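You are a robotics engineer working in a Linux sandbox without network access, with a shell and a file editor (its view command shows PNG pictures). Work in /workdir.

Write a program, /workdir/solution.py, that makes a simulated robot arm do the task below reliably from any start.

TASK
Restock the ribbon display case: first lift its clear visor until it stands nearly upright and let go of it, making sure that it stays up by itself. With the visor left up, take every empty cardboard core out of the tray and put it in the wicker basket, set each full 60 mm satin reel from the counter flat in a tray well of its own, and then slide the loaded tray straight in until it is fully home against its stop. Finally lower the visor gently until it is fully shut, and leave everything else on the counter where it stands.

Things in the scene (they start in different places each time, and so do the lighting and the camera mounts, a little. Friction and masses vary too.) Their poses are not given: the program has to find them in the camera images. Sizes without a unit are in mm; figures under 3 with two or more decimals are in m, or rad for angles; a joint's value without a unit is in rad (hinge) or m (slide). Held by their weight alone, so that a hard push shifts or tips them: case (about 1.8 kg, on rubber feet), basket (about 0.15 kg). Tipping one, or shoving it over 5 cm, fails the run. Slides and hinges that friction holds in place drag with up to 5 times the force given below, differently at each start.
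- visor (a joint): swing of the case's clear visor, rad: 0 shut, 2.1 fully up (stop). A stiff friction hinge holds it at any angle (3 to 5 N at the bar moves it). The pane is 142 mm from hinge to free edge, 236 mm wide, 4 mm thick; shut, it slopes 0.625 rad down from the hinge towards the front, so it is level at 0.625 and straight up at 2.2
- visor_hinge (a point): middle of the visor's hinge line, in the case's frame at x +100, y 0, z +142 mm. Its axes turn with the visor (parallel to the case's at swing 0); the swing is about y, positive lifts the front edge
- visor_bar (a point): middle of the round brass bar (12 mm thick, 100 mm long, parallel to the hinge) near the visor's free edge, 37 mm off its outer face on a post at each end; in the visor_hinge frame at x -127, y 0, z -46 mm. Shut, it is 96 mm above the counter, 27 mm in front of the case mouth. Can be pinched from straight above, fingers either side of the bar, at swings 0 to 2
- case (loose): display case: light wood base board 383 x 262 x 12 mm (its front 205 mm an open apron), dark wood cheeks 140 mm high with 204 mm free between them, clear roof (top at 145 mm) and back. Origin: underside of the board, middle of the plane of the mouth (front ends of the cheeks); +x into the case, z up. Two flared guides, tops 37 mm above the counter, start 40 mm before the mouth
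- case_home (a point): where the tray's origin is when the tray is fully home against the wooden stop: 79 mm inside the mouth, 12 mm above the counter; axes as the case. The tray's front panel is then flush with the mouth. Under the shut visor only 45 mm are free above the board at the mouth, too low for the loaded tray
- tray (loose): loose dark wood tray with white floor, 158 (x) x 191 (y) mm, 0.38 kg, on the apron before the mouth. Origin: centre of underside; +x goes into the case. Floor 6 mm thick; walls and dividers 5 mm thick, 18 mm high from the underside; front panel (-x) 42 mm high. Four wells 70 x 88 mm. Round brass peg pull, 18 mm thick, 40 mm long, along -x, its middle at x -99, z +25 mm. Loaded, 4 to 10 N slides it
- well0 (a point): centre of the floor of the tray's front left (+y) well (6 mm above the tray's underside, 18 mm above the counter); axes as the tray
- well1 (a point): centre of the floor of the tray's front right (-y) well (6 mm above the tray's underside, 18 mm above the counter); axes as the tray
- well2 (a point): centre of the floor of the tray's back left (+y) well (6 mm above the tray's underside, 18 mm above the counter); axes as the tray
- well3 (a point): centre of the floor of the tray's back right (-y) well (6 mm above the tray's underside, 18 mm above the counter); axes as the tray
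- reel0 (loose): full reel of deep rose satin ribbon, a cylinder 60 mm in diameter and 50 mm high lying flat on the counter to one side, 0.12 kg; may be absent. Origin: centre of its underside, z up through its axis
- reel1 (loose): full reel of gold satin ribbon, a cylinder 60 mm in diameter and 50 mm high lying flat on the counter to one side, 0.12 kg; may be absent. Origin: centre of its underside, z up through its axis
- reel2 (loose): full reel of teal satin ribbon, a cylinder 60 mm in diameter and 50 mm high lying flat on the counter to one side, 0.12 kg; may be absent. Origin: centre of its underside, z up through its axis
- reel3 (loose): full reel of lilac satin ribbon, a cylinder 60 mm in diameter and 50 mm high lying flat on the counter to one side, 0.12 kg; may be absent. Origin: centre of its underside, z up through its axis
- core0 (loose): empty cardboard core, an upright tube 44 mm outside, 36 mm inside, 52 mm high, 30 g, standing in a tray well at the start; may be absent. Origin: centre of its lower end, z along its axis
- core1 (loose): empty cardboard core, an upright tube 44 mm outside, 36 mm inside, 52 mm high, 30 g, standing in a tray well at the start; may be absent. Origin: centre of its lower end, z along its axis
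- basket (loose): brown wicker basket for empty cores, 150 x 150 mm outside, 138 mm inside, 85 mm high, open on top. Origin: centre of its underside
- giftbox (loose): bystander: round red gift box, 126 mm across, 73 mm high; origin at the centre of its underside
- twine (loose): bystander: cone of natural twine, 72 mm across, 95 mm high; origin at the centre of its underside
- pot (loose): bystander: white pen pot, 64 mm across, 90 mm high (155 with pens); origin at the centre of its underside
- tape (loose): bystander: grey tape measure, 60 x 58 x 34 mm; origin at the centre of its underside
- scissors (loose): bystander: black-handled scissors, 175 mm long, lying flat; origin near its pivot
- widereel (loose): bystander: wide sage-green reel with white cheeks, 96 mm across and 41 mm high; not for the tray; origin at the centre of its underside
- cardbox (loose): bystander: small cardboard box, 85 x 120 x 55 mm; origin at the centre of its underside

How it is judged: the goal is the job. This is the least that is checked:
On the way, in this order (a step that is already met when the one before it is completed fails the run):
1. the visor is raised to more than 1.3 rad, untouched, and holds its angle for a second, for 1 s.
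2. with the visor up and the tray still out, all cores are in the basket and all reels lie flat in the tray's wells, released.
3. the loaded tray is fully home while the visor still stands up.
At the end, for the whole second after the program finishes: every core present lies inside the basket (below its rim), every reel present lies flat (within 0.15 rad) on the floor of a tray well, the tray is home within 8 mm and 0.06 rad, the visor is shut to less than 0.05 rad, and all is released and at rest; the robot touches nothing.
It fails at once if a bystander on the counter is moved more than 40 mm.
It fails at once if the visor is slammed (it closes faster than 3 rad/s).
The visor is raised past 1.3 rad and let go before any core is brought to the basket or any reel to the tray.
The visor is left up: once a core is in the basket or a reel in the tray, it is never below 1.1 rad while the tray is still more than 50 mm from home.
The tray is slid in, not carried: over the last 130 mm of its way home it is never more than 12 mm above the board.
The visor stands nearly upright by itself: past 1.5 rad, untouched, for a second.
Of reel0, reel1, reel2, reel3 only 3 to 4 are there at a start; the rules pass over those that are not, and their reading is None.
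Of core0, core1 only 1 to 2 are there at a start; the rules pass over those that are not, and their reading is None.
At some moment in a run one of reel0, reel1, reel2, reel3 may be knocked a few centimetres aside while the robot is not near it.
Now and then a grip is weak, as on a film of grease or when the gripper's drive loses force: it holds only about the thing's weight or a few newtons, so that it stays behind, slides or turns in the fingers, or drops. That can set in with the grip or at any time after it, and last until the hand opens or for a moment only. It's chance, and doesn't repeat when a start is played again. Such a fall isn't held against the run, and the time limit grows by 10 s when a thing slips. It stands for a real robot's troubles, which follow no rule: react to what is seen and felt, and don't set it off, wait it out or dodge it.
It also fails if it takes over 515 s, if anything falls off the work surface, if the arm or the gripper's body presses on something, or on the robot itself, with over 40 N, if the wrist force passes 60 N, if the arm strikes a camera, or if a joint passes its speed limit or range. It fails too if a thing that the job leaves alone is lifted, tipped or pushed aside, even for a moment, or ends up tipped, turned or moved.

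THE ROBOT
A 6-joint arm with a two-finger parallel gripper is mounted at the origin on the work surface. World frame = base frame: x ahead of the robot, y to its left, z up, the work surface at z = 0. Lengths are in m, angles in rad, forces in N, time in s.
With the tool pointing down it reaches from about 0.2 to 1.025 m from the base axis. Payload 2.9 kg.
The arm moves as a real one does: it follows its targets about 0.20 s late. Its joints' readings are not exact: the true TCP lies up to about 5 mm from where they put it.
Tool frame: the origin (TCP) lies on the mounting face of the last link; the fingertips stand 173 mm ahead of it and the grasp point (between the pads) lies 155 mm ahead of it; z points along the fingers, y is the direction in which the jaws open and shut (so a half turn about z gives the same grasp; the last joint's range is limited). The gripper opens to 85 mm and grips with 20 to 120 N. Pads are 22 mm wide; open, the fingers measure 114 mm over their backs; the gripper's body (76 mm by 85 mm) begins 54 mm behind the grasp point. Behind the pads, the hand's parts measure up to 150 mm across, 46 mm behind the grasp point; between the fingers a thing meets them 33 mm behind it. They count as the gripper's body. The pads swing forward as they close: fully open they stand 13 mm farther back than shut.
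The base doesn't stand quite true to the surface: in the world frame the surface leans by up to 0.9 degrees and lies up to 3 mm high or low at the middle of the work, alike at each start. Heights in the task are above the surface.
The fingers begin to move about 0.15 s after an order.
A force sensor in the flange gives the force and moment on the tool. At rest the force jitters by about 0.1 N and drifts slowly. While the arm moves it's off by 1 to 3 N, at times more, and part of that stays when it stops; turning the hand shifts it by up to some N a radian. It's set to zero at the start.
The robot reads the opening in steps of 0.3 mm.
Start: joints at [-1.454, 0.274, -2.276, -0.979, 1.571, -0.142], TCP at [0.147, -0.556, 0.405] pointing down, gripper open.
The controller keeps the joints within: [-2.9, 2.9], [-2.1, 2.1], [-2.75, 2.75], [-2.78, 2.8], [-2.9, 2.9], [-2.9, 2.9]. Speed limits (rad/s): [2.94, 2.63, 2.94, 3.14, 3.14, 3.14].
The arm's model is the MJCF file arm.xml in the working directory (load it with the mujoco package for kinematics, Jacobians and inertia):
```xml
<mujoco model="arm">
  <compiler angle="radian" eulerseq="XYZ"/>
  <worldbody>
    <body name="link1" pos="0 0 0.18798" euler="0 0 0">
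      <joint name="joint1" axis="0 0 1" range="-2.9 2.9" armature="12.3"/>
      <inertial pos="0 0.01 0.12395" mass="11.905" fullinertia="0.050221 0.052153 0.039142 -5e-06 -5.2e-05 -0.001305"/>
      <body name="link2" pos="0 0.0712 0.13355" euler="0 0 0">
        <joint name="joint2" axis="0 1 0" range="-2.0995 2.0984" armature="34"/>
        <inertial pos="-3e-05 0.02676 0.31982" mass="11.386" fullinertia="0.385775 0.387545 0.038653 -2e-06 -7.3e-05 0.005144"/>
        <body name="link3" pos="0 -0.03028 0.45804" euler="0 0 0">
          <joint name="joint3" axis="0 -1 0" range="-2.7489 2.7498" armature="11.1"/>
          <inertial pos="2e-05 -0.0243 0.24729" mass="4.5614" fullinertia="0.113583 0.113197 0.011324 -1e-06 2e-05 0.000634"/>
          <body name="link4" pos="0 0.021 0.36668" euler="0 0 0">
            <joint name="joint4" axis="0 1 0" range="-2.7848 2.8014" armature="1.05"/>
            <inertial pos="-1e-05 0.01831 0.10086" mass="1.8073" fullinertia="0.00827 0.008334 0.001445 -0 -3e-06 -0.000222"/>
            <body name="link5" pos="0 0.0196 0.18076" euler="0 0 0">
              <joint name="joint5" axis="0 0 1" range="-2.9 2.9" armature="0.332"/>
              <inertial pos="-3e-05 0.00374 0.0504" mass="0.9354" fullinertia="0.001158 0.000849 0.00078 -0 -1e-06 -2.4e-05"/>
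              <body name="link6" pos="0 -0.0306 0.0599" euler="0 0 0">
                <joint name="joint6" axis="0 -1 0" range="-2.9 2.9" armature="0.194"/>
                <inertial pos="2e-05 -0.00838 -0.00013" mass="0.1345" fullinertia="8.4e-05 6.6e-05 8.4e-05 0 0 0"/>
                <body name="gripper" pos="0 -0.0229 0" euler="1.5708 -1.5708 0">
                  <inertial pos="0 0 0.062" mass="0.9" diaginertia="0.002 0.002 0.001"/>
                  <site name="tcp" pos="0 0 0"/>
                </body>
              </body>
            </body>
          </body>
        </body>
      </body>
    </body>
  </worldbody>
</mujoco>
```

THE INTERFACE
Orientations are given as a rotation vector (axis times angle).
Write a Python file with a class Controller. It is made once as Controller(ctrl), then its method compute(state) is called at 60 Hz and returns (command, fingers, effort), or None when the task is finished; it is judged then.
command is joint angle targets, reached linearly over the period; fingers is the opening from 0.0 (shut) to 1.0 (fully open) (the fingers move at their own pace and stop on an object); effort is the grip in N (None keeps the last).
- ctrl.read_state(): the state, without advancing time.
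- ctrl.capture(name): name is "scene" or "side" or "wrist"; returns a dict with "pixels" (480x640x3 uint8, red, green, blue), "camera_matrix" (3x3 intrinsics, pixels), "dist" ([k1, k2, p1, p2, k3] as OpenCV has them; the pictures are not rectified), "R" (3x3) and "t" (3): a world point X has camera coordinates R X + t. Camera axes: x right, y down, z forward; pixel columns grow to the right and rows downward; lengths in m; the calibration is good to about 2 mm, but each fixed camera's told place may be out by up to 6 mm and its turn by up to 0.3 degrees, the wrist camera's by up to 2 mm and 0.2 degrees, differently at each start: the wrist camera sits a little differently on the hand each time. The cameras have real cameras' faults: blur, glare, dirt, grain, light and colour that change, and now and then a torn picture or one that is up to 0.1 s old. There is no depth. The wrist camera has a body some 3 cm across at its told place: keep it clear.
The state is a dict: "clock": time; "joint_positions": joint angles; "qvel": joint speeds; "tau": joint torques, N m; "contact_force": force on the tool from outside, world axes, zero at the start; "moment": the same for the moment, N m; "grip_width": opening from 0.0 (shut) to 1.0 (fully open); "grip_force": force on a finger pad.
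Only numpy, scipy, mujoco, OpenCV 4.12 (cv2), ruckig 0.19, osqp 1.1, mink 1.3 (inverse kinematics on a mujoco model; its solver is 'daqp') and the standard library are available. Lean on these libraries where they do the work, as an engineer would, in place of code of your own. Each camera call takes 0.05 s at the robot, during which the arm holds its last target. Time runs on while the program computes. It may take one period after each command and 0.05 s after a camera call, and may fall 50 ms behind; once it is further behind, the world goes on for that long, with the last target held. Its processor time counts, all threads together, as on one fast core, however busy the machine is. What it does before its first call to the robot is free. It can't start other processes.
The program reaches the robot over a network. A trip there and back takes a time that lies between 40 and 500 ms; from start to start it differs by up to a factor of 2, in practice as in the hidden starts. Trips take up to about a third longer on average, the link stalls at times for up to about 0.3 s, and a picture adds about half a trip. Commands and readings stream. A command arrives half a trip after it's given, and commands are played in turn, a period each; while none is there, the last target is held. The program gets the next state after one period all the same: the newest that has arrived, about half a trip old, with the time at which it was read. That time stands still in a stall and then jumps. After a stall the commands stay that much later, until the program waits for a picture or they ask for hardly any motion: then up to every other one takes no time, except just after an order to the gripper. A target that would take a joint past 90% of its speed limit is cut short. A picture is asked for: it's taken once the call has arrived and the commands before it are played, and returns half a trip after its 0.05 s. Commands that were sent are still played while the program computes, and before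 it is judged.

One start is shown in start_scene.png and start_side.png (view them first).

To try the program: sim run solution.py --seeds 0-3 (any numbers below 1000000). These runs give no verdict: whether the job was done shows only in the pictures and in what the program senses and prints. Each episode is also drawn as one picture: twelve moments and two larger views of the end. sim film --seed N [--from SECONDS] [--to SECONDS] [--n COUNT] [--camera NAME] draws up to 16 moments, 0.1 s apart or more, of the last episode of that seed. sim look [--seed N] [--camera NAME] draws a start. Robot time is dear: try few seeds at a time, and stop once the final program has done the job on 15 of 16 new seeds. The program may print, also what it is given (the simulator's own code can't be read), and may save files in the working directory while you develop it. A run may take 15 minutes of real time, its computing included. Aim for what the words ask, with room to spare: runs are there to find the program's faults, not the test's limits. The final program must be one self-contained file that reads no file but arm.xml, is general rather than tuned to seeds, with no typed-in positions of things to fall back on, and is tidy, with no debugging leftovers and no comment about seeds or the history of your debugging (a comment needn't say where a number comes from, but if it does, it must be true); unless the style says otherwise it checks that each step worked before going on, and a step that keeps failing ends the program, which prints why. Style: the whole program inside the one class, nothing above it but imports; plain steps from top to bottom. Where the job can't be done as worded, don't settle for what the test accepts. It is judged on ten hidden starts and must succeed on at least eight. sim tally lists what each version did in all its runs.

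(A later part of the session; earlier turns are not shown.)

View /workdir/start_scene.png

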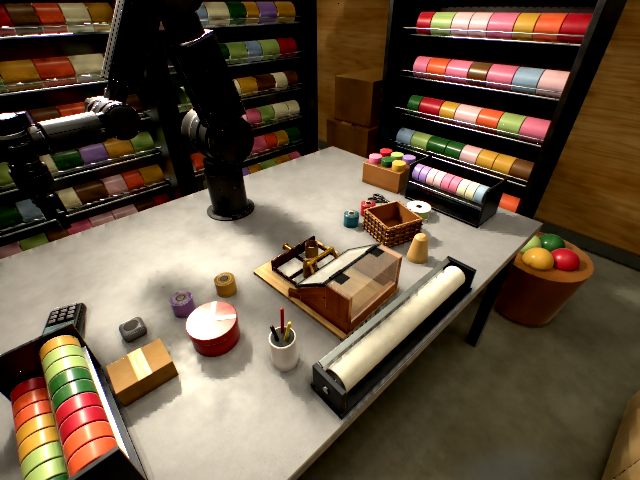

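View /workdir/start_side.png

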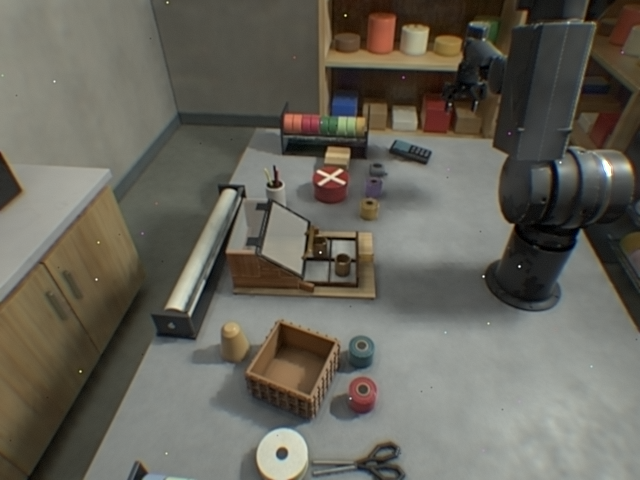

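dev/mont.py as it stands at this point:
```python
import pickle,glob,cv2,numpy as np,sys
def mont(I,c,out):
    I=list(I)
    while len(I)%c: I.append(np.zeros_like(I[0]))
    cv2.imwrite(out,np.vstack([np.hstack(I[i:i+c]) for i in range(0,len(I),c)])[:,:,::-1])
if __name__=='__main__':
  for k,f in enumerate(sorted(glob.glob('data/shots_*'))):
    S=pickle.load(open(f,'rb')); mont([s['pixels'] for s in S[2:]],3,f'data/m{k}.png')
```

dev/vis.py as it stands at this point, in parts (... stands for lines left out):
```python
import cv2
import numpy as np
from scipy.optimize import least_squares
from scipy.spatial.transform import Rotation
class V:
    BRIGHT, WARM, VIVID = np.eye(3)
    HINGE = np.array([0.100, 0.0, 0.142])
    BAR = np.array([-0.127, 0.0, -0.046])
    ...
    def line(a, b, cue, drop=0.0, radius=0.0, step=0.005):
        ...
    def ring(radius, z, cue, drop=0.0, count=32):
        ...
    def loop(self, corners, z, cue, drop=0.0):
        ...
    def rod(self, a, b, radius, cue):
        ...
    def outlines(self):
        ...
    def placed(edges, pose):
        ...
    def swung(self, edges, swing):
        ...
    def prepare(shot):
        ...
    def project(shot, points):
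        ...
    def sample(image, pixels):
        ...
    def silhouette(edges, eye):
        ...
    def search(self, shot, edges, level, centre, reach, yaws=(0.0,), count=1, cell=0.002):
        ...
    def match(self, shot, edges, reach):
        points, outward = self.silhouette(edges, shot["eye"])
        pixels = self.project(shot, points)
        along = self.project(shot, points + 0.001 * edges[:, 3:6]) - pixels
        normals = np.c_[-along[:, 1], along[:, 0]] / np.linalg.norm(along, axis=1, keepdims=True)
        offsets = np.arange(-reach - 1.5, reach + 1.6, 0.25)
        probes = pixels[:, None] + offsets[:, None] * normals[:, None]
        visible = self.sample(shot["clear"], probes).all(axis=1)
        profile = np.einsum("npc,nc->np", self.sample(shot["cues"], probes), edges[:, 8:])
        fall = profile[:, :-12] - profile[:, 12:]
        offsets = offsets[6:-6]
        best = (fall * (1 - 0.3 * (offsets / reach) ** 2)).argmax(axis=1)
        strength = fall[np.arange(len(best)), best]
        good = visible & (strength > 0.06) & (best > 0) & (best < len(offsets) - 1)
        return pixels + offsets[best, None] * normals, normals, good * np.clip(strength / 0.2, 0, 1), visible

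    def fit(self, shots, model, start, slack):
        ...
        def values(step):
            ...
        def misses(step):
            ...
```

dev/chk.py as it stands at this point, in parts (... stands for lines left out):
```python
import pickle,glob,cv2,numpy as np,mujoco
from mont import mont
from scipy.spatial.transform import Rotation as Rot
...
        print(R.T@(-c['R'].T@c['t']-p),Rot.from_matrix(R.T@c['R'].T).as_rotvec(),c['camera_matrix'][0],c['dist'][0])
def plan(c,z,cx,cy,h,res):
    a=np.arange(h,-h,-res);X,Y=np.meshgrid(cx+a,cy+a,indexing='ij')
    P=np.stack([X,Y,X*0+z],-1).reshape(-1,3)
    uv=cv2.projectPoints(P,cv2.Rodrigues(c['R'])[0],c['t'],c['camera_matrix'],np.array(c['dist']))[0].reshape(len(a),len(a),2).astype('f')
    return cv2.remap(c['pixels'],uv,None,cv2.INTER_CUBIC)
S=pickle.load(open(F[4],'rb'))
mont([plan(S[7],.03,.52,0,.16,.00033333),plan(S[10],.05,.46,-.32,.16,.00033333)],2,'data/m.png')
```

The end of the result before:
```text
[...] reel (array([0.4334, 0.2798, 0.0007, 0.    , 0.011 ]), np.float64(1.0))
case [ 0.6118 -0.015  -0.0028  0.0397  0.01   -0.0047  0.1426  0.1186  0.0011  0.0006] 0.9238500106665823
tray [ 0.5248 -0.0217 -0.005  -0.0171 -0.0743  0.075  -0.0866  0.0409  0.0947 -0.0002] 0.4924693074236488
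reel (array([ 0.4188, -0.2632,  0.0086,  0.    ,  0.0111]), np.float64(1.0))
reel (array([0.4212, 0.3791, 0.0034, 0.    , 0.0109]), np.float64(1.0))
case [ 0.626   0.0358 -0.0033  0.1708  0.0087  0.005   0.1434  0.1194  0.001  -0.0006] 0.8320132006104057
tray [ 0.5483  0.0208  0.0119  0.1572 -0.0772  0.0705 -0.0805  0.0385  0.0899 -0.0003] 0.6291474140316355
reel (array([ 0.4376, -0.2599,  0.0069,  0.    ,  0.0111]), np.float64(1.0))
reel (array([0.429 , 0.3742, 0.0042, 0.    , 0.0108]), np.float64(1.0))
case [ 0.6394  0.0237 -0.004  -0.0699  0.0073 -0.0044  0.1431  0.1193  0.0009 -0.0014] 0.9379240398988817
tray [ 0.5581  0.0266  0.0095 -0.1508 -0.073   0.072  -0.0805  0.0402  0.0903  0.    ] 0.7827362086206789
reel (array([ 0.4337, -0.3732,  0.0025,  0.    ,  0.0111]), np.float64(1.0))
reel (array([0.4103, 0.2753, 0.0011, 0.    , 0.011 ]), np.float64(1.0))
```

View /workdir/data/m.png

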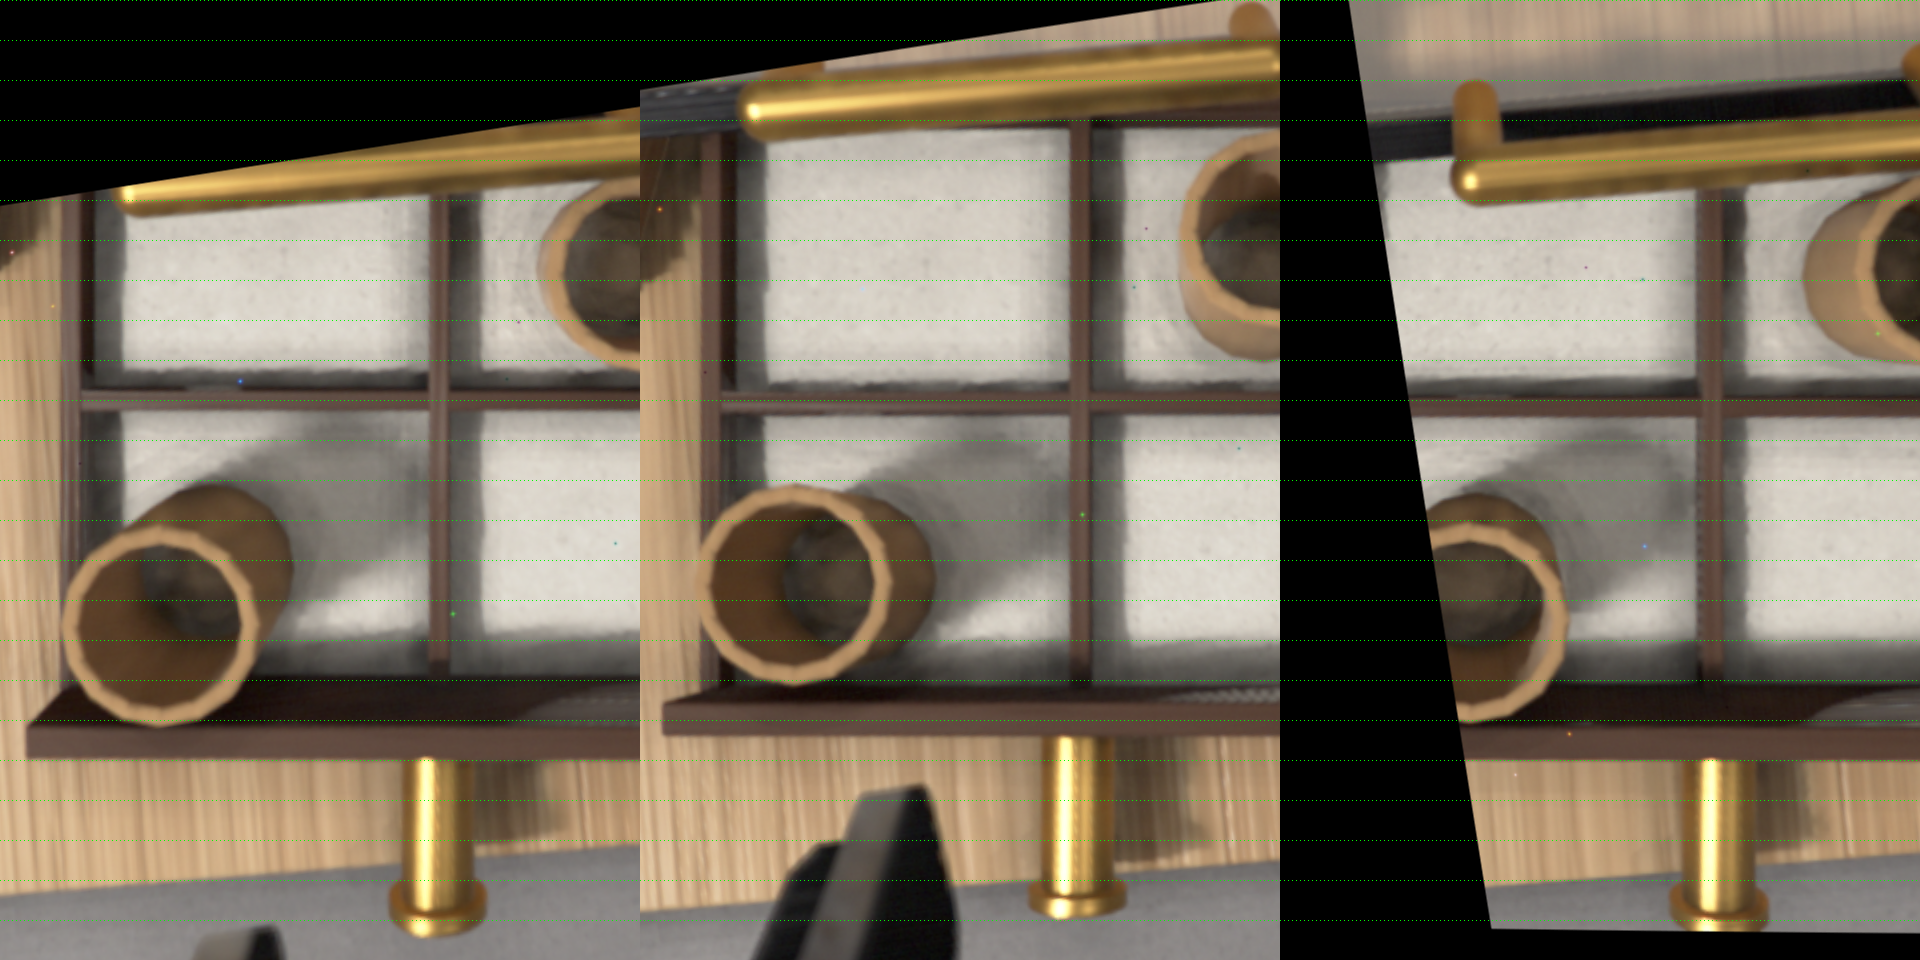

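```bash
cd /workdir; cat > solution.py <<'E'
import cv2
import mink
import mujoco
import numpy as np
import ruckig
from scipy.optimize import least_squares
from scipy.spatial.transform import Rotation


class Controller:
    """Restocks the ribbon display case.

    `job` is the whole task, top to bottom. Steps that take time are generators that yield once
    per control period. A pose is [x, y, z, yaw], for the case followed by [pitch, roll].
    Things are found by fitting their outlines to pictures from the wrist camera.
    """

    PERIOD = 1 / 60
    GRASP_POINT = 0.155
    FULL_OPENING = 0.085
    UP = np.array([0.0, 0.0, 1.0])

    HINGE = np.array([0.100, 0.0, 0.142])
    BAR = np.array([-0.127, 0.0, -0.046])
    VISOR_UP = 1.95
    HOME = 0.079
    PEG = np.array([-0.099, 0.0, 0.025])
    WELLS = np.array([[0.039, 0.0465, 0.006], [0.039, -0.0465, 0.006],
                      [-0.036, 0.0465, 0.006], [-0.036, -0.0465, 0.006]])

    # Colour cues: weights on log red, log green, log blue and saturation.
    BRIGHT = np.array([1, 1, 1, 0]) / 3
    WARM = np.array([1.5, 0, -1.5, 0])
    RED = np.array([2.5, -2.5, 0, 0])
    VIVID = np.array([0, 0, 0, 1.5])

    def __init__(self, ctrl):
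        self.ctrl = ctrl
        model = mujoco.MjModel.from_xml_path("arm.xml")
        self.arm = mink.Configuration(model)
        self.sensed_arm = mink.Configuration(model)
        self.ik_task = mink.FrameTask("tcp", "site", position_cost=1.0, orientation_cost=0.3)
        self.build_outlines()
        self.opening, self.effort = self.FULL_OPENING, 20.0
        self.forces = []
        self.camera_error = np.zeros(3)
        self.steps = self.job()

    def compute(self, state):
        self.state = state
        self.forces = self.forces[-19:] + [np.array(state["contact_force"])]
        try:
            next(self.steps)
        except StopIteration:
            return None
        except RuntimeError as reason:
            print(f"Stopped at {state['clock']:.0f} s: {reason}")
            return None
        return self.arm.q.copy(), self.opening / self.FULL_OPENING, self.effort

    # ------------------------------------------------------------------ the job

    def job(self):
        self.arm.update(np.array(self.state["joint_positions"]))
        self.point, self.turn = self.hand_pose(self.arm)
        shots = yield from self.survey()
        yield from self.find_case(shots)
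        self.find_basket(shots)
        self.reels = self.spot_reels(shots)
        yield from self.calibrate_camera()
        yield from self.swing_visor(self.VISOR_UP)
        yield from self.clear_cores()
        yield from self.load_reels()
        yield from self.slide_tray_home()
        yield from self.swing_visor(0.0)
        print(f"Done at {self.state['clock']:.0f} s")

    def note(self, *a):
        pass

    def survey(self):
        shots = []
        for x, y in ((0.43, -0.34), (0.52, 0.0), (0.43, 0.34)):
            shots.append((yield from self.look_from([x, y, 0.48], self.facing(0.0, 0.3))))
        return shots

    def find_case(self, shots):
        shot = shots[1]
        _, guess = self.search(shot, self.board_edges, 0.0, shot["eye"] + (0.06, 0, 0), 0.16, np.arange(-0.5, 0.51, 0.025))[0]
        self.case, self.swing = np.r_[guess, 0, 0], 0.0
        shots = [shot]
        for x in (-0.14, -0.05):
            shots.append((yield from self.look_from(self.at(self.case, [x, 0, 0.30]), self.facing(self.case[3]))))
        self.case_shots = shots
        self.case, support = self.fit(shots, lambda p: self.placed(self.case_edges(0.0), p), self.case, [.01, .01, .005, .05, .005, .005])
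        self.note("case", self.case, support)
        if support < 0.5:
            raise RuntimeError("the case was not found")
        _, self.tray = self.search(shots[1], self.tray_edges, self.at(self.case, [-0.09, 0, 0.012])[2], self.at(self.case, [-0.09, 0, 0]), 0.05, self.case[3] + np.arange(-0.3, 0.31, 0.02))[0]
        self.tray, support = self.fit(shots[1:], lambda p: self.placed(self.tray_edges, p), self.tray, [.01, .01, .001, .05])
        self.note("tray", self.tray, support)

    def calibrate_camera(self):
        seen, turns = [], []
        for side in (1, -1):
            shot = yield from self.look_from(self.at(self.tray, [0, 0, 0.27]), self.facing(self.case[3] + side * 1.5))
            pose, support = self.fit([shot], lambda p: self.placed(self.tray_edges, p), self.tray, [.01, .01, 0, .05])
            self.note("cal", pose, support)
            seen.append(pose[:2])
            turns.append(shot["hand"][:2, :2])
        self.camera_error[:2] = np.linalg.solve(turns[0] - turns[1], seen[0] - seen[1])
        shift = turns[0] @ 0 if False else None
        for shot in self.case_shots:
            shot["eye"] = shot["eye"] - shot["hand"] @ self.camera_error
        self.case, support = self.fit(self.case_shots, lambda p: self.placed(self.case_edges(0.0), p), self.case, [.01, .01, .005, .05, .005, .005])
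        self.note("camera", self.camera_error, self.case, support)

    def find_basket(self, shots):
        found = [(*self.search(shot, self.basket_edges, 0.0, shot["eye"], 0.22, np.arange(-0.78, 0.78, 0.06))[0], shot) for shot in shots]
        _, guess, shot = max(found, key=lambda f: f[0])
        self.basket, support = self.fit([shot], lambda p: self.placed(self.basket_edges, p), guess, [.01, .01, 0, .05])
        self.note("basket", self.basket, support)
        if support < 0.5:
            raise RuntimeError("the basket was not found")

    def spot(self, shot, edges, level, centre, reach, count, least):
        found = []
        for score, guess in self.search(shot, edges, level, centre, reach, count=count):
            if score > 0.2:
                pose, support = self.fit([shot], lambda p: self.placed(edges, p), guess, [.01, .01, 0, 0])
                self.note("  spot", score, pose, support)
                if support > least:
                    found.append(pose[:3])
        return found

    def spot_reels(self, shots):
        reels = []
        for shot in shots:
            for reel in self.spot(shot, self.reel_edges, 0.0, shot["eye"], 0.3, 5, 0.65):
                if all(np.linalg.norm(reel - other) > 0.04 for other in reels):
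                    reels.append(reel)
        self.note("reels", *reels)
        return reels

    def bar_at(self, swing):
        return self.at(self.case, self.at(np.r_[self.HINGE, 0, swing], self.BAR))

    def measure_visor(self):
        shots = []
        for x, z, tilt in ((-0.06, 0.42, 0.45), (0.0, 0.42, 0.3)):
            shots.append((yield from self.look_from(self.at(self.case, [x, 0, z]), self.facing(self.case[3], tilt))))
        swings = np.arange(0, 2.11, 0.02)
        scores = [sum(self.match(shot, self.placed(self.visor_edges(s), self.case), 3)[2].sum() for shot in shots) for s in swings]
        (self.swing,), support = self.fit(shots, lambda p: self.placed(self.visor_edges(p[0]), self.case), [swings[np.argmax(scores)]], [0.1])
        self.note("visor", self.swing, support)

    def swing_visor(self, goal):
        for _ in range(5):
            turn = self.facing(self.case[3] - np.pi / 2)
            start, bar = self.swing, self.bar_at(self.swing)
            self.opening = 0.028
            yield from self.move(np.r_[self.point[:2], max(self.point[2], bar[2] + 0.08)], self.turn)
            yield from self.move(bar + 0.06 * self.UP, turn)
            yield from self.settle()
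            rest = self.force(20)
            yield from self.move(bar + 0.002 * self.UP, turn, 0.04)
            yield from self.settle()
            yield from self.grip(25)
            self.note("bar", self.width(), self.force(10) - rest)
            end = goal if goal > 0 else 0.08
            path = lambda u: (self.bar_at(start + u * (end - start)) + 0.002 * self.UP, turn)
            yield from self.follow(path, 0.135 * abs(end - start), 0.04, lambda: self.width() < 0.006)
            if goal == 0:
                sliding = self.force(20)
                path = lambda u: (self.bar_at(end - 0.13 * u) + 0.002 * self.UP, turn)
                hit = yield from self.follow(path, 0.135 * 0.13, 0.004, lambda: (self.force() - sliding)[2] > 6)
                self.note("shut", hit)
            yield from self.settle()
            self.note("bar", self.width(), self.force(10) - rest)
            yield from self.release(0.028)
            yield from self.move(self.point + 0.07 * self.UP, turn, 0.1)
            yield from self.move(np.r_[self.point[:2], 0.40], turn)
            yield from self.measure_visor()
            if abs(self.swing - goal) < (0.12 if goal else 0.03):
                return
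        raise RuntimeError("the visor would not go to its place")

    def look_at_tray(self):
        self.opening = self.FULL_OPENING
        shot = yield from self.look_from(self.at(self.tray, [-0.02, 0, 0.24]), self.facing(self.tray[3]))
        self.tray, support = self.fit([shot], lambda p: self.placed(self.tray_edges, p), self.tray, [.01, .01, 0, .05])
        self.note("tray", self.tray, support)
        return shot

    def gate(self, towards, height):
        side = np.sign(self.within(self.case, towards)[1])
        return np.r_[self.at(self.case, [-0.12, 0.2 * side, 0])[:2], height]

    def clear_cores(self):
        done = 0
        for _ in range(6):
            shot = yield from self.look_at_tray()
            cores = self.spot(shot, self.core_edges, self.tray[2] + 0.006, self.tray, 0.09, 3, 0.5)
            if not cores:
                return
            core, turn = cores[0], self.facing(self.tray[3])
            self.opening = 0.064
            if not (yield from self.pick(core + 0.038 * self.UP, turn, 0.044)):
                continue
            yield from self.move(np.r_[core[:2], 0.145], turn, 0.15)
            spot = self.at(self.basket, [0.028 * (1 - 2 * (done % 2)), 0, 0.054])
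            turn = self.facing(self.basket[3])
            yield from self.move(self.gate(spot, 0.145), turn)
            yield from self.move(np.r_[spot[:2], 0.145], turn)
            yield from self.settle()
            self.snap()
            yield from self.probe(spot, 0.04, 5)
            self.note("core held", self.width())
            yield from self.release(0.056)
            done += 1
            yield from self.move(np.r_[spot[:2], 0.22], turn)
            yield from self.move(self.gate(spot, 0.24), turn)
        raise RuntimeError("the cores could not be cleared")

    def pick(self, point, turn, width):
        yield from self.move(point + 0.06 * self.UP, turn)
        yield from self.settle()
        if (yield from self.probe(point, 0.04, 6)):
            self.note("blocked")
        yield from self.grip(20)
        self.note("grip", self.width())
        if abs(self.width() - width) < 0.005:
            return True
        yield from self.release(self.FULL_OPENING)
        yield from self.move(point + 0.08 * self.UP, turn, 0.1)
        return False

    def grasp_yaw(self, centre, obstacles):
        yaws = np.arange(-1.5, 1.51, 0.1)
        costs = []
        for yaw in yaws:
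            local = self.within(np.r_[centre, yaw], obstacles)
            half = np.where(obstacles[:, 2:] > 0.07, [0.022, 0.075], [0.014, 0.057])
            gap = np.linalg.norm(np.maximum(np.abs(local[:, :2]) - half, 0), axis=1).min()
            costs.append(0.004 * abs(yaw) - min(gap, 0.02))
        return yaws[np.argmin(costs)]

    def load_reels(self):
        free = list(range(4))
        while self.reels:
            reel = min(self.reels, key=lambda r: np.linalg.norm(r - self.tray[:3]))
            self.reels = [r for r in self.reels if r is not reel]
            obstacles = np.vstack([self.placed(self.basket_edges, self.basket)[:, :3]] + [self.ring(0.03, 0.05, self.VIVID)[:, :3] + r for r in self.reels])
            yaw = self.grasp_yaw(reel, obstacles)
            turn = self.facing(yaw)
            self.opening = self.FULL_OPENING
            shot = yield from self.look_from(self.at(np.r_[reel, yaw], [-0.02, 0, 0.21]), turn)
            reel = self.spot(shot, self.reel_edges, 0.0, reel, 0.06, 1, 0.65)[0]
            if not (yield from self.pick(reel + 0.034 * self.UP, turn, 0.06)):
                continue
            yield from self.move(np.r_[reel[:2], 0.135], turn, 0.15)
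            index = max(free, key=lambda i: np.linalg.norm(self.at(self.tray, self.WELLS[i]) - reel))
            free.remove(index)
            well, turn = self.at(self.tray, self.WELLS[index]), self.facing(self.tray[3])
            yield from self.move(np.r_[well[:2], 0.135], turn, 0.2)
            yield from self.settle()
            self.snap()
            yield from self.move(well + (0.034 + 0.018) * self.UP, turn, 0.1)
            yield from self.settle()
            hit = yield from self.probe(well + (0.034 - 0.008) * self.UP, 0.008, 2.5)
            self.note("placed", hit, self.point - well, self.width())
            yield from self.release(0.072)
            yield from self.move(np.r_[well[:2], 0.16], turn, 0.15)
            shot = yield from self.look_at_tray()
            self.note("in tray", *[self.within(self.tray, r) for r in self.spot(shot, self.reel_edges, self.tray[2] + 0.006, self.tray, 0.09, 4, 0.6)])

    def slide_tray_home(self):
        for goal, tilt in ((-0.01, -0.15), (self.HOME, 0.1)):
            start = self.tray
            end = np.r_[self.at(self.case, [goal - 0.008, 0, 0])[:2], 0, self.case[3]]
            end[2] = start[2] + (self.at(self.case, [goal, 0, 0]) - self.at(self.case, self.within(self.case, start[:3]) * (1, 1, 0)))[2]
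            self.opening = 0.045
            held = lambda pose: (self.at(pose, self.PEG + 0.003 * self.UP), self.facing(pose[3], tilt))
            if not (yield from self.pick(*held(start), 0.018)):
                raise RuntimeError("peg")
            self.effort = 40
            length = np.linalg.norm(end[:2] - start[:2])
            def path(u):
                pose = start + u * (end - start)
                pose[3] = start[3] + min(1, u * length / 0.03) * (end[3] - start[3])
                return held(pose)
            rest = self.force(20)
            yield from self.follow(path, length, 0.025, lambda: np.linalg.norm(self.force() - rest) > 25)
            if goal == self.HOME:
                ahead = self.at(self.case, [1, 0, 0]) - self.case[:3]
                sliding = self.force(20)
                point, turn = self.point, self.turn
                hit = yield from self.follow(lambda u: (point + 0.02 * u * ahead, turn), 0.02, 0.003, lambda: (sliding - self.force()) @ ahead > 6)
                self.note("home", hit, self.within(self.case, self.point))
            yield from self.settle()
            yield from self.release(0.045)
            self.tray = end
            self.tray[:2] += (self.point - held(end)[0])[:2]
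            yield from self.move(self.at(self.case, self.within(self.case, self.point) + (-0.01, 0, 0.06)), self.turn, 0.1)
            yield from self.move(self.at(self.case, [-0.1, 0, 0.2]), self.turn)
            shot = yield from self.look_from(self.at(self.case, [-0.12, 0, 0.27]), self.facing(self.case[3], 0.35))
            self.tray, support = self.fit([shot], lambda p: self.placed(self.tray_edges, p), self.tray, [.01, .01, 0, .05])
            self.note("tray in case", self.within(self.case, self.tray[:3]), self.tray[3] - self.case[3], support)

    # ------------------------------------------------------------------ arm and gripper

    @staticmethod
    def facing(yaw, tilt=0.0):
        """Hand pointing down with its camera side towards `yaw`; `tilt` swings the fingertips that way."""
        return Rotation.from_euler("ZYX", [yaw, -tilt, np.pi])

    def hand_pose(self, arm):
        frame = arm.get_transform_frame_to_world("tcp", "site")
        turn = Rotation.from_matrix(frame.rotation().as_matrix())
        return frame.translation() + turn.apply([0, 0, self.GRASP_POINT]), turn

    def sensed_point(self):
        self.sensed_arm.update(np.array(self.state["joint_positions"]))
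        return self.hand_pose(self.sensed_arm)[0]

    def force(self, count=4):
        return np.mean(self.forces[-count:], axis=0)

    def width(self):
        return self.state["grip_width"] * self.FULL_OPENING

    def aim(self, point, turn):
        matrix = turn.as_matrix()
        self.ik_task.set_target(mink.SE3.from_rotation_and_translation(mink.SO3.from_matrix(matrix), point - self.GRASP_POINT * matrix[:, 2]))
        for _ in range(2):
            step = mink.solve_ik(self.arm, [self.ik_task], 1.0, "daqp", damping=1e-6)
            self.arm.integrate_inplace(step / max(1.0, np.abs(step).max() / 0.018), 1.0)
        self.point, self.turn = point, turn

    def follow(self, path, length, speed, stop=None):
        request, timing = ruckig.InputParameter(1), ruckig.Trajectory(1)
        length = max(length, 1e-4)
        request.current_position, request.target_position = [0.0], [length]
        request.max_velocity, request.max_acceleration, request.max_jerk = [speed], [0.8], [6.0]
        ruckig.Ruckig(1).calculate(request, timing)
        for time in np.arange(self.PERIOD, timing.duration + self.PERIOD, self.PERIOD):
            if stop and stop():
                return True
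            self.aim(*path(timing.at_time(min(time, timing.duration))[0][0] / length))
            yield
        return False

    def move(self, point, turn, speed=0.3, stop=None):
        start, shift = self.point, np.array(point) - self.point
        first, spin = self.turn, (turn * self.turn.inv()).as_rotvec()
        length = max(np.linalg.norm(shift), 0.2 * np.linalg.norm(spin))
        return (yield from self.follow(lambda u: (start + u * shift, Rotation.from_rotvec(u * spin) * first), length, speed, stop))

    def settle(self, stop=None):
        for tick in range(150):
            if stop and stop():
                return True
            if tick > 10 and np.linalg.norm(self.sensed_point() - self.point) < 0.0007 and np.abs(self.state["qvel"]).max() < 0.015:
                break
            yield
        return False

    def probe(self, point, speed, limit):
        rest, way = self.force(10), (point - self.point) / np.linalg.norm(point - self.point)
        touch = lambda: (rest - self.force()) @ way > limit
        hit = (yield from self.move(point, self.turn, speed, touch)) or (yield from self.settle(touch))
        if hit:
            yield from self.move(self.sensed_point(), self.turn)
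            yield from self.settle()
        return hit

    def wait_for_fingers(self):
        begun, widths = self.state["clock"], []
        while self.state["clock"] - begun < 3.0:
            widths.append(self.width())
            if self.state["clock"] - begun > 1.0 and np.ptp(widths[-20:]) < 0.0005:
                break
            yield

    def grip(self, effort):
        self.opening, self.effort = 0.0, effort
        yield from self.wait_for_fingers()

    def release(self, opening):
        self.opening = opening
        yield from self.wait_for_fingers()

    # ------------------------------------------------------------------ frames and outlines

    @staticmethod
    def rotation(pose):
        return Rotation.from_euler("ZYX", np.r_[pose[3:], 0, 0, 0][:3]).as_matrix()

    def at(self, pose, local):
        return np.asarray(local) @ self.rotation(pose).T + pose[:3]

    def within(self, pose, point):
        return (point - pose[:3]) @ self.rotation(pose)

    def placed(self, edges, pose):
        turn = self.rotation(pose)
        return np.c_[edges[:, :3] @ turn.T + pose[:3], edges[:, 3:6] @ turn.T, edges[:, 6:]]

    @staticmethod
    def line(a, b, cue, drop=0.0, radius=0.0):
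        a, b = np.array(a, float), np.array(b, float)
        length = np.linalg.norm(b - a)
        count = round(length / 0.005)
        points = a + np.outer((np.arange(count) + 0.5) / count, b - a)
        return np.c_[points, np.tile([*(b - a) / length, radius, drop, *cue], (count, 1))]

    @staticmethod
    def ring(radius, z, cue, drop=0.0):
        angle = np.linspace(0, 2 * np.pi, 32, endpoint=False)
        c, s = np.cos(angle), np.sin(angle)
        return np.c_[radius * c, radius * s, np.full(32, z), -s, c, np.tile([0, 0, drop, *cue], (32, 1))]

    def chain(self, corners, z, cue, drop=0.0):
        return np.vstack([self.line((*a, z), (*b, z), cue, drop) for a, b in zip(corners, corners[1:])])

    def rod(self, a, b, radius, cue):
        return np.vstack([self.line(a, b, cue, radius=radius), self.line(b, a, cue, radius=radius)])

    def build_outlines(self):
        square = np.array([(1, 1), (-1, 1), (-1, -1), (1, -1), (1, 1)])
        self.board_edges = self.chain([(-0.05, 0.131), (-0.205, 0.131), (-0.205, -0.131), (-0.05, -0.131)], 0.012, self.WARM, 0.012)
        tip, side = np.array([-0.1175, 0, -0.0823]), np.array([0, 0.1193, 0])
        frame = [0.15 * tip + side, tip + side, tip - side, 0.15 * tip - side]
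        self.pane_edges = np.vstack([self.line(a, b, -self.BRIGHT) for a, b in zip(frame, frame[1:])])
        self.bar_edges = self.rod(self.BAR + (0, 0.045, 0), self.BAR - (0, 0.045, 0), 0.006, self.WARM)
        wells = [self.chain(well[:2] + square[::-1] * (0.035, 0.044), 0.018, self.RED, 0.012) for well in self.WELLS]
        sides = [self.chain(np.array([(0.06, 0.0955), (-0.06, 0.0955)]) * s, 0.018, -self.BRIGHT, 0.018) for s in (1, -1)]
        panel = self.chain([(-0.079, 0.095), (-0.079, -0.095)], 0.042, -self.BRIGHT, 0.042)
        self.tray_edges = np.vstack(wells + sides + [panel])
        self.reel_edges = np.vstack([self.ring(0.0112, 0.05, -(self.BRIGHT + self.WARM) / 2), self.ring(0.0295, 0.05, self.VIVID)])
        self.core_edges = np.vstack([self.ring(0.018, 0.052, -self.BRIGHT), self.ring(0.022, 0.052, self.WARM, 0.052)])
        self.basket_edges = np.vstack([self.chain(0.076 * square, 0.085, self.WARM), self.chain(0.069 * square, 0.085, -self.BRIGHT)])

    def visor_edges(self, swing):
        return self.placed(np.vstack([self.bar_edges, self.pane_edges]), np.r_[self.HINGE, 0, swing])

    def case_edges(self, swing):
        return np.vstack([self.board_edges, self.visor_edges(swing)])

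    # ------------------------------------------------------------------ vision

    def look_from(self, point, turn):
        yield from self.move(point, turn)
        yield from self.settle()
        return self.snap()

    def snap(self):
        shot = self.ctrl.capture("wrist")
        smooth = cv2.GaussianBlur(cv2.medianBlur(shot["pixels"], 3).astype(np.float32), (0, 0), 0.8)
        r, g, b = cv2.split(np.log(smooth + 30))
        shot["cues"] = cv2.merge([r, g, b, np.maximum(np.maximum(r, g), b) - np.minimum(np.minimum(r, g), b)])
        shot["clear"] = np.zeros(r.shape, np.uint8)
        shot["clear"][4:-4, 4:-4] = 1
        inset = int(4200 * (self.FULL_OPENING - self.width()) / 2)
        shot["clear"][340:, :200 + inset] = shot["clear"][340:, 525 - inset:] = 0
        shot["hand"] = self.turn.as_matrix()
        shot["eye"] = -shot["R"].T @ shot["t"] - shot["hand"] @ self.camera_error
        return shot

    @staticmethod
    def project(shot, points):
        local = (points - shot["eye"]) @ shot["R"].T
        flat = local[..., :2] / np.maximum(local[..., 2:], 0.01)
        r2 = np.minimum((flat ** 2).sum(-1, keepdims=True), 2.0)
        k, matrix = shot["dist"], shot["camera_matrix"]
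        return flat * (1 + k[0] * r2 + k[1] * r2 ** 2) * np.diag(matrix)[:2] + matrix[:2, 2]

    @staticmethod
    def sample(image, pixels):
        return cv2.remap(image, pixels.astype(np.float32), None, cv2.INTER_LINEAR)

    @staticmethod
    def silhouette(edges, eye):
        points, along = edges[:, :3], edges[:, 3:6]
        view = eye - points
        outward = np.cross(along, view)
        points = points + edges[:, 6:7] * outward / np.linalg.norm(outward, axis=1, keepdims=True)
        points[:, 2] -= edges[:, 7] * (outward[:, 2] < 0)
        return points

    def search(self, shot, edges, level, centre, reach, yaws=(0.0,), count=1):
        cell, top = 0.002, level + np.median(edges[:, 2])
        half = int(np.linalg.norm(edges[:, :2], axis=1).max() / cell) + 12
        span = int(reach / cell)
        axis = cell * np.arange(-span - half, span + half + 1)
        x, y = np.meshgrid(centre[0] + axis, centre[1] + axis)
        pixels = self.project(shot, np.dstack([x, y, np.full_like(x, top)]))
        plan = cv2.GaussianBlur(self.sample(shot["cues"], pixels), (0, 0), 0.7)
        clear = cv2.erode(self.sample(shot["clear"], pixels), np.ones((5, 5), np.uint8))
        cues, kinds = np.unique(edges[:, 8:], axis=0, return_inverse=True)
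        fields = []
        for cue in cues:
            gy, gx = np.gradient(plan @ cue.astype(np.float32))
            fields.append(cv2.GaussianBlur(np.dstack([gx, gy]) * (clear / (np.hypot(gx, gy) + 0.04))[..., None], (0, 0), 0.7))
        scores = []
        for yaw in yaws:
            world = self.placed(edges, np.r_[centre[:2], level, yaw])
            rays = self.silhouette(world, shot["eye"]) - shot["eye"]
            spots = shot["eye"][:2] + rays[:, :2] * (top - shot["eye"][2]) / rays[:, 2:]
            col, row = np.clip(np.rint((spots - centre[:2]) / cell).astype(int) + half, 0, 2 * half).T
            stencils = np.zeros((len(cues), 2 * half + 1, 2 * half + 1, 2), np.float32)
            np.add.at(stencils, (kinds, row, col), np.c_[-world[:, 4], world[:, 3]] / len(edges))
            scores.append(sum(cv2.matchTemplate(f, s, cv2.TM_CCORR) for f, s in zip(fields, stencils)))
        scores, found = np.array(scores), []
        for _ in range(count):
            turn, row, col = np.unravel_index(scores.argmax(), scores.shape)
            found.append((scores[turn, row, col], np.array([centre[0] + (col - span) * cell, centre[1] + (row - span) * cell, level, yaws[turn]])))
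            scores[:, max(row - 15, 0):row + 16, max(col - 15, 0):col + 16] = -1
        return found

    def match(self, shot, edges, reach):
        points = self.silhouette(edges, shot["eye"])
        pixels = self.project(shot, points)
        along = self.project(shot, points + 0.001 * edges[:, 3:6]) - pixels
        normals = np.c_[-along[:, 1], along[:, 0]] / np.linalg.norm(along, axis=1, keepdims=True)
        offsets = np.arange(-reach - 1.5, reach + 1.6, 0.25)
        probes = pixels[:, None] + offsets[:, None] * normals[:, None]
        visible = self.sample(shot["clear"], probes).all(axis=1)
        profile = np.einsum("npc,nc->np", self.sample(shot["cues"], probes), edges[:, 8:])
        fall, offsets = profile[:, :-12] - profile[:, 12:], offsets[6:-6]
        best = (fall * (1 - 0.3 * (offsets / reach) ** 2)).argmax(axis=1)
        strength = fall[np.arange(len(best)), best]
        good = visible & (strength > 0.06) & (best > 0) & (best < len(offsets) - 1)
        return pixels + offsets[best, None] * normals, normals, good * np.clip(strength / 0.2, 0, 1), visible

    def fit(self, shots, outline, start, slack):
        start, slack = np.array(start, float), np.array(slack, float)
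        basis = np.diag(slack)[slack > 0]
        step = np.zeros(len(basis))

        def misses(step):
            edges = outline(start + step @ basis)
            return np.concatenate([step] + [weights * ((self.project(shot, self.silhouette(edges, shot["eye"])) - hits) * normals).sum(axis=1)
                                            for shot, (hits, normals, weights, _) in zip(shots, matches)])

        for reach in (9, 5, 3):
            matches = [self.match(shot, outline(start + step @ basis), reach) for shot in shots]
            step = least_squares(misses, step, loss="cauchy", f_scale=reach / 4, max_nfev=8).x
        matches = [self.match(shot, outline(start + step @ basis), 2.5) for shot in shots]
        weights, visible = (np.concatenate([m[i] for m in matches]) for i in (2, 3))
        return start + step @ basis, weights.sum() / max(visible.sum(), 0.6 * len(visible))
E
cat > dev/tail.py <<'E'

import pickle, os, sys
np.set_printoptions(precision=4, suppress=True, linewidth=200)
Base = Controller
class Controller(Base):
    def __init__(s, ctrl):
        s.log=[]; s.pics=[]; s.notes=[]
        super().__init__(ctrl)
    def note(s,*a):
        t=f"{s.state['clock']:6.1f} "+' '.join(f'{x:.3f}' if isinstance(x,(float,np.floating)) else str(x) for x in a)
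        s.notes.append(t)
        if not a[0].startswith(' '): print(t)
    def snap(s,*a,**k):
        sh=super().snap(*a,**k); sh['clock']=s.state['clock']; sh['width']=s.width(); sh['point']=s.point; sh['drawn']=[]; s.pics.append(sh); return sh
    def fit(s,shots,outline,*a,**k):
        r=super().fit(shots,outline,*a,**k)
        for sh in shots: sh['drawn'].append((s.project(sh,s.silhouette(outline(r[0]),sh['eye'])),r[1]))
        return r
    def dump(s):
        for p in s.pics: p.pop('cues',None)
        pickle.dump(dict(log=np.array(s.log),pics=s.pics,notes=s.notes,case=getattr(s,'case',None)),open(f'data/run_{os.getpid()}.pkl','wb')); print('LOG',f'data/run_{os.getpid()}.pkl')
    def compute(s,st):
        try: r=super().compute(st)
        except Exception:
            import traceback; print(traceback.format_exc()); r=None
        if r is None: s.dump(); return None
        s.log.append(np.r_[st['clock'],s.point,s.sensed_point(),st['contact_force'],s.width(),st['grip_force'],s.opening,st['joint_positions'],st['moment']])
        return r
E
cat > dev/run.sh <<'E'
#!/bin/bash
cd /workdir; cat solution.py dev/tail.py $2 > dev/dbg.py; sim run dev/dbg.py --seeds $1
E
chmod +x dev/run.sh
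cat > dev/show.py <<'E'
import pickle,sys,cv2,numpy as np
from mont import mont
D=pickle.load(open(f'data/run_{sys.argv[1]}.pkl','rb'))
if sys.argv[2]=='p':
    t0,t1=map(float,sys.argv[3:5]); I=[]
    for s in D['pics']:
        if t0<=s['clock']<=t1:
            im=s['pixels'].copy()
            if len(sys.argv)<6:
              for uv,su in s['drawn']:
                for u in uv:
                    if abs(u).max()<2000: cv2.circle(im,tuple(np.rint(u*8).astype(int)),8,(0,255,0) if su>.5 else (255,0,0),-1,cv2.LINE_AA,3)
            cv2.putText(im,f"{s['clock']:.1f}",(5,25),0,.8,(255,255,0),2); I.append(im)
    if len(I)>12: mont([cv2.resize(i,(400,300),interpolation=cv2.INTER_AREA) for i in I],5,'data/m.png')
    else: mont(I,3,'data/m.png')
elif sys.argv[2]=='n':
    t0,t1=map(float,sys.argv[3:5]); print('\n'.join(n for n in D['notes'] if t0<=float(n.split()[0])<=t1))
else:
    t0,t1,k=map(float,sys.argv[3:6]); L=D['log']; L=L[(L[:,0]>=t0)&(L[:,0]<=t1)][::int(k)]
    for r in L: print(f'{r[0]:6.2f} cmd',*(f'{1e3*x:6.1f}' for x in r[1:4]),'act',*(f'{1e3*x:6.1f}' for x in r[4:7]),'F',*(f'{x:5.1f}' for x in r[7:10]),f'w {r[10]*1e3:.1f} g {r[11]:.1f} o {r[12]*1e3:.0f}')
E
time dev/run.sh 1
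```

```text
seed 1: stopped at 175.47 s: the force at the wrist passed 60 N (175.47 s, 2.34 s of it while the program computed)
  peaks (forces smoothed over 0.04 s; joint_speed as a share of its limit): {'wrist_N': 60.67, 'joint_speed': 0.5}
  printed:
      16.2 case [ 0.6258  0.0363 -0.0037  0.171   0.0131  0.0011] 0.881
      16.2 tray [0.5466 0.021  0.0089 0.156 ] 0.602
      16.2 basket [ 0.5606 -0.3653  0.     -0.0666] 0.814
      16.2 reels [ 0.4374 -0.2587  0.    ] [ 0.4128 -0.3884  0.    ] [0.4274 0.3746 0.    ]
      21.1 cal [0.546  0.0182 0.0089 0.1561] 0.623
      25.4 cal [0.549  0.0199 0.0089 0.1537] 0.598
      25.4 camera [-0.0006 -0.0016  0.    ] [ 0.6266  0.0347 -0.0039  0.1709  0.0132  0.0011] 0.881
      31.8 bar 0.011 [-2.2378  0.4038  2.9981]
      41.0 bar 0.011 [-11.3378   0.9305  20.8815]
      48.9 visor 1.966 0.469
      51.9 tray [0.5469 0.0164 0.0089 0.1619] 0.406
      58.5 grip 0.044
      66.9 core held 0.044
      72.4 tray [0.5469 0.0164 0.0089 0.1625] 0.395
      78.8 grip 0.044
      86.9 core held 0.044
      92.3 tray [0.5469 0.0164 0.0089 0.1636] 0.409
     102.2 grip 0.059
     113.3 placed True [ 0.0002 -0.      0.045 ] 0.059
     117.4 tray [0.5462 0.0161 0.0089 0.1663] 0.391
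     117.4 in tray [0.051 0.049 0.006]
     127.6 grip 0.059
     138.0 placed True [ 0.0002 -0.0001  0.0523] 0.059
     142.1 tray [0.5452 0.0159 0.0089 0.1606] 0.361
     142.1 in tray [0.0511 0.049  0.006 ] [ 0.0513 -0.0462  0.006 ]
     152.5 grip 0.059
     163.8 placed True [ 0.0007 -0.0001  0.0522] 0.059
     167.8 tray [0.5426 0.0198 0.0089 0.2328] 0.565
     167.8 in tray [0.0379 0.0489 0.006 ] [ 0.0376 -0.0463  0.006 ]
     174.5 grip 0.017
seed 1 drawn, picture: /workdir/pics/film_7_1.png
1 run

real	3m33.071s
user	0m0.039s
sys	0m0.014s
```

View /workdir/pics/film_7_1.png

```bash
cd /workdir; sim film --seed 1 --from 25 --to 175 --n 16 --camera wrist
```

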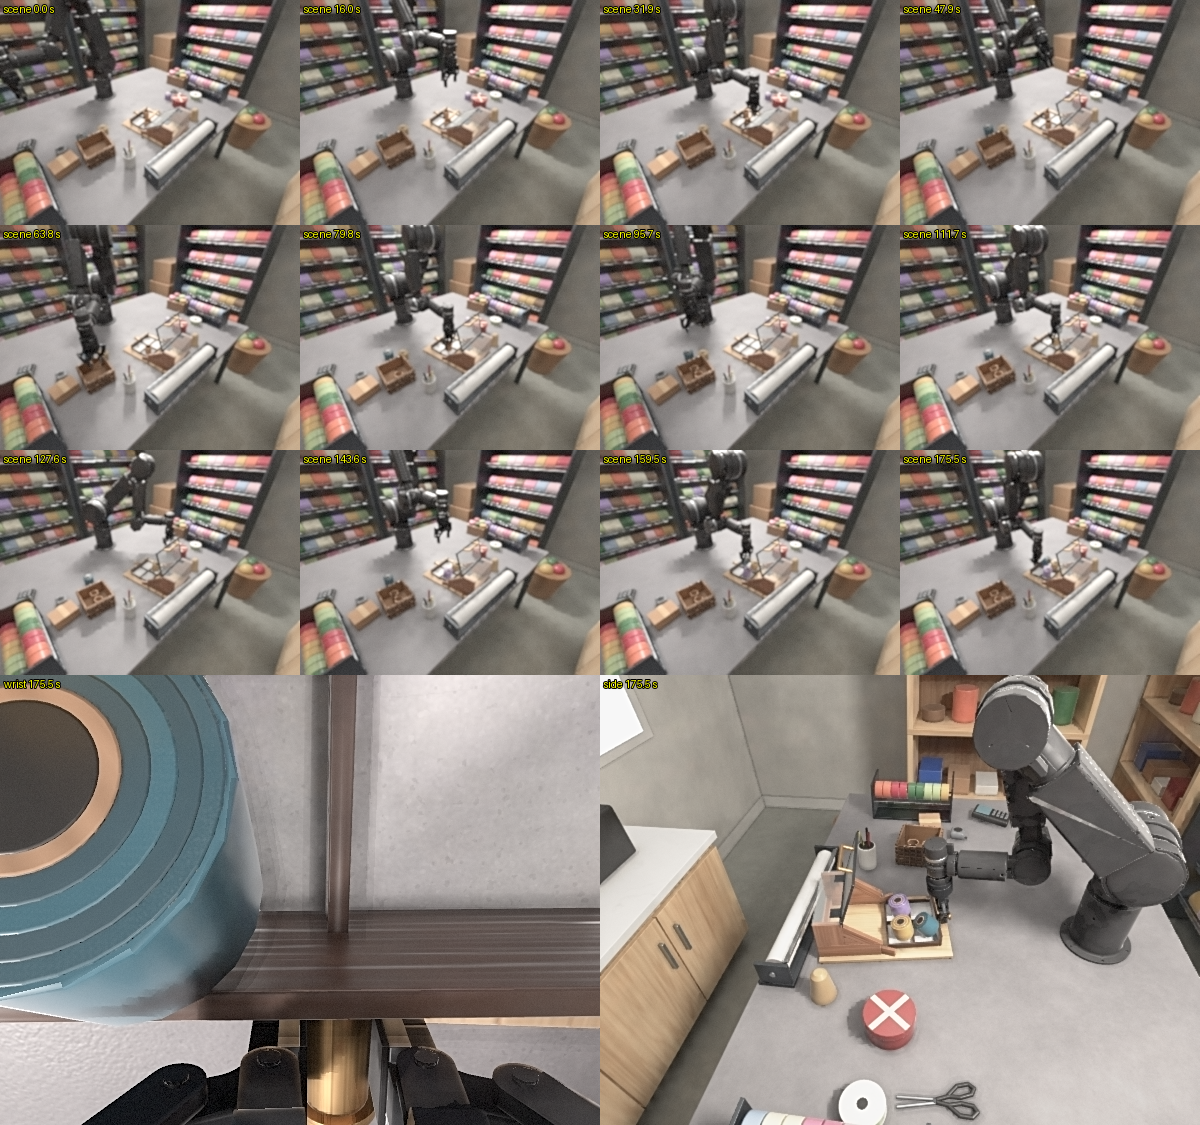

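```text
picture: /workdir/pics/part_0_1.png
```

```bash
cd /workdir; python - <<'E'
s=open('dev/tail.py').read()
a=s.index('    def dump(s):'); b=s.index('    def compute')
s=s[:a]+'''    def dump(s,final=False):
        k=len(s.pics) if final else max(s.saved,len(s.pics)-3)
        with open(s.fn,'ab') as f:
            pickle.dump(dict(log=s.log,pics=[{a:b for a,b in p.items() if a!='cues'} for p in s.pics[s.saved:]],first=s.saved,notes=s.notes),f) if s.dirty or final else pickle.dump(dict(log=s.log,pics=[],first=0,notes=s.notes),f)
        if s.dirty: s.saved=len(s.pics)
        s.log=[]; s.notes=[]; s.dirty=False
'''+s[b:]
s=s.replace("s.notes=[]\n        super","s.notes=[]; s.saved=0; s.dirty=False; s.fn=f'data/run_{os.getpid()}.pkl'; open(s.fn,'wb').close(); print('LOG',s.fn)\n        super")
s=s.replace("s.pics.append(sh);","s.pics.append(sh); s.dirty=True; sh['id']=len(s.pics);")
s=s.replace("for sh in shots: sh['drawn'].append((s.project(sh,s.silhouette(outline(r[0]),sh['eye'])),r[1]))","for sh in shots: s.notes.append((sh['id'],s.project(sh,s.silhouette(outline(r[0]),sh['eye'])),r[1]))")
s=s.replace("if r is None: s.dump(); return None","if r is None: s.dump(True); return None\n        if len(s.log)>=15: s.dump()")
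open('dev/tail.py','w').write(s)
open('dev/ld.py','w').write('''import pickle,numpy as np
def load(n):
    D=dict(log=[],pics=[],notes=[]);f=open(f'data/run_{n}.pkl','rb');N=[]
    while True:
        try: d=pickle.load(f)
        except Exception: break
        D['log']+=d['log'];D['pics']+=d['pics'];N+=d['notes']
    for n in N:
        if isinstance(n,str): D['notes'].append(n)
        elif n[0]<=len(D['pics']): D['pics'][n[0]-1]['drawn'].append(n[1:])
    D['log']=np.array(D['log']);return D
''')
s=open('dev/show.py').read().replace("D=pickle.load(open(f'data/run_{sys.argv[1]}.pkl','rb'))","from ld import load\nD=load(sys.argv[1])")
open('dev/show.py','w').write(s)
E
cat > dev/x1.py <<'E'
    def clear_cores(s):
        yield from s.look_at_tray()
        raise RuntimeError('test end')
E
time dev/run.sh 1-3 dev/x1.py
```

```text
seed 1: ran (53.98 s, 1.84 s of it while the program computed)
  peaks (forces smoothed over 0.04 s; joint_speed as a share of its limit): {'wrist_N': 28.55, 'joint_speed': 0.5}
  printed:
    LOG data/run_10716.pkl
      16.1 case [ 0.6258  0.0363 -0.0037  0.171   0.013   0.0009] 0.881
      16.1 tray [0.5466 0.0211 0.0091 0.1558] 0.600
      16.1 basket [ 0.5606 -0.3653  0.     -0.0666] 0.814
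      16.1 reels [ 0.4374 -0.2587  0.    ] [ 0.4128 -0.3884  0.    ] [0.4274 0.3746 0.    ]
      20.8 cal [0.546  0.0182 0.0091 0.1562] 0.630
      25.1 cal [0.5491 0.0198 0.0091 0.1541] 0.602
      25.1 camera [-0.0006 -0.0016  0.    ] [ 0.6266  0.0347 -0.0039  0.171   0.0131  0.0009] 0.881
      31.5 bar 0.011 [-2.0641  0.7475  2.9286]
      40.7 bar 0.011 [-10.7822   0.7878  20.7527]
      48.6 visor 1.966 0.473
      51.7 tray [0.5469 0.0164 0.0091 0.1617] 0.399
    Stopped at 52 s: test end
seed 2: ran (54.08 s, 1.95 s of it while the program computed)
  peaks (forces smoothed over 0.04 s; joint_speed as a share of its limit): {'wrist_N': 32.23, 'joint_speed': 0.48}
  printed:
    LOG data/run_10718.pkl
      16.0 case [ 0.617  -0.0116 -0.004  -0.139   0.0116 -0.0029] 0.942
      16.0 tray [ 0.5398  0.0051  0.0086 -0.2206] 0.530
      16.0 basket [0.5593 0.3682 0.     0.1559] 0.747
      16.0 reels [ 0.4316 -0.2767  0.    ] [0.4321 0.2789 0.    ] [0.4123 0.3835 0.    ]
      20.8 cal [ 0.5414  0.0041  0.0086 -0.2189] 0.571
      25.0 cal [ 0.5405  0.0063  0.0086 -0.219 ] 0.493
      25.0 camera [-0.001   0.0006  0.    ] [ 0.618  -0.0111 -0.004  -0.139   0.0115 -0.0032] 0.941
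      31.3 bar 0.011 [-5.1582 -0.4346  2.5159]
      40.5 bar 0.011 [-12.6793   0.026   26.2183]
      48.6 visor 1.969 0.453
      51.8 tray [ 0.5403  0.007   0.0086 -0.2138] 0.243
    Stopped at 52 s: test end
seed 3: ran (54.48 s, 2.02 s of it while the program computed)
  peaks (forces smoothed over 0.04 s; joint_speed as a share of its limit): {'wrist_N': 26.46, 'joint_speed': 0.49}
  printed:
    LOG data/run_10720.pkl
      16.6 case [ 0.6117 -0.0147 -0.0034  0.0391  0.0165  0.    ] 0.965
      16.6 tray [ 0.5292 -0.0191  0.0117 -0.0228] 0.717
      16.6 basket [0.5696 0.3794 0.     0.1318] 0.798
      16.6 reels [ 0.4181 -0.2615  0.    ] [0.4195 0.3797 0.    ] [0.4092 0.2793 0.    ]
      21.4 cal [ 0.5286 -0.0195  0.0117 -0.0199] 0.668
      25.6 cal [ 0.5295 -0.0204  0.0117 -0.0209] 0.641
      25.6 camera [ 0.0005 -0.0004  0.    ] [ 0.6112 -0.0151 -0.0035  0.0391  0.0167 -0.0001] 0.965
      32.1 bar 0.011 [-1.6813  0.1369  2.7742]
      41.3 bar 0.011 [-10.3435   1.7822  23.0238]
      49.1 visor 1.966 0.371
      52.2 tray [ 0.5331 -0.0211  0.0117 -0.0123] 0.427
    Stopped at 52 s: test end
seed 1 drawn, picture: /workdir/pics/film_10_1.png
seed 2 drawn, picture: /workdir/pics/film_10_2.png
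seed 3 drawn, picture: /workdir/pics/film_10_3.png
3 run

real	1m5.276s
user	0m0.025s
sys	0m0.015s
```

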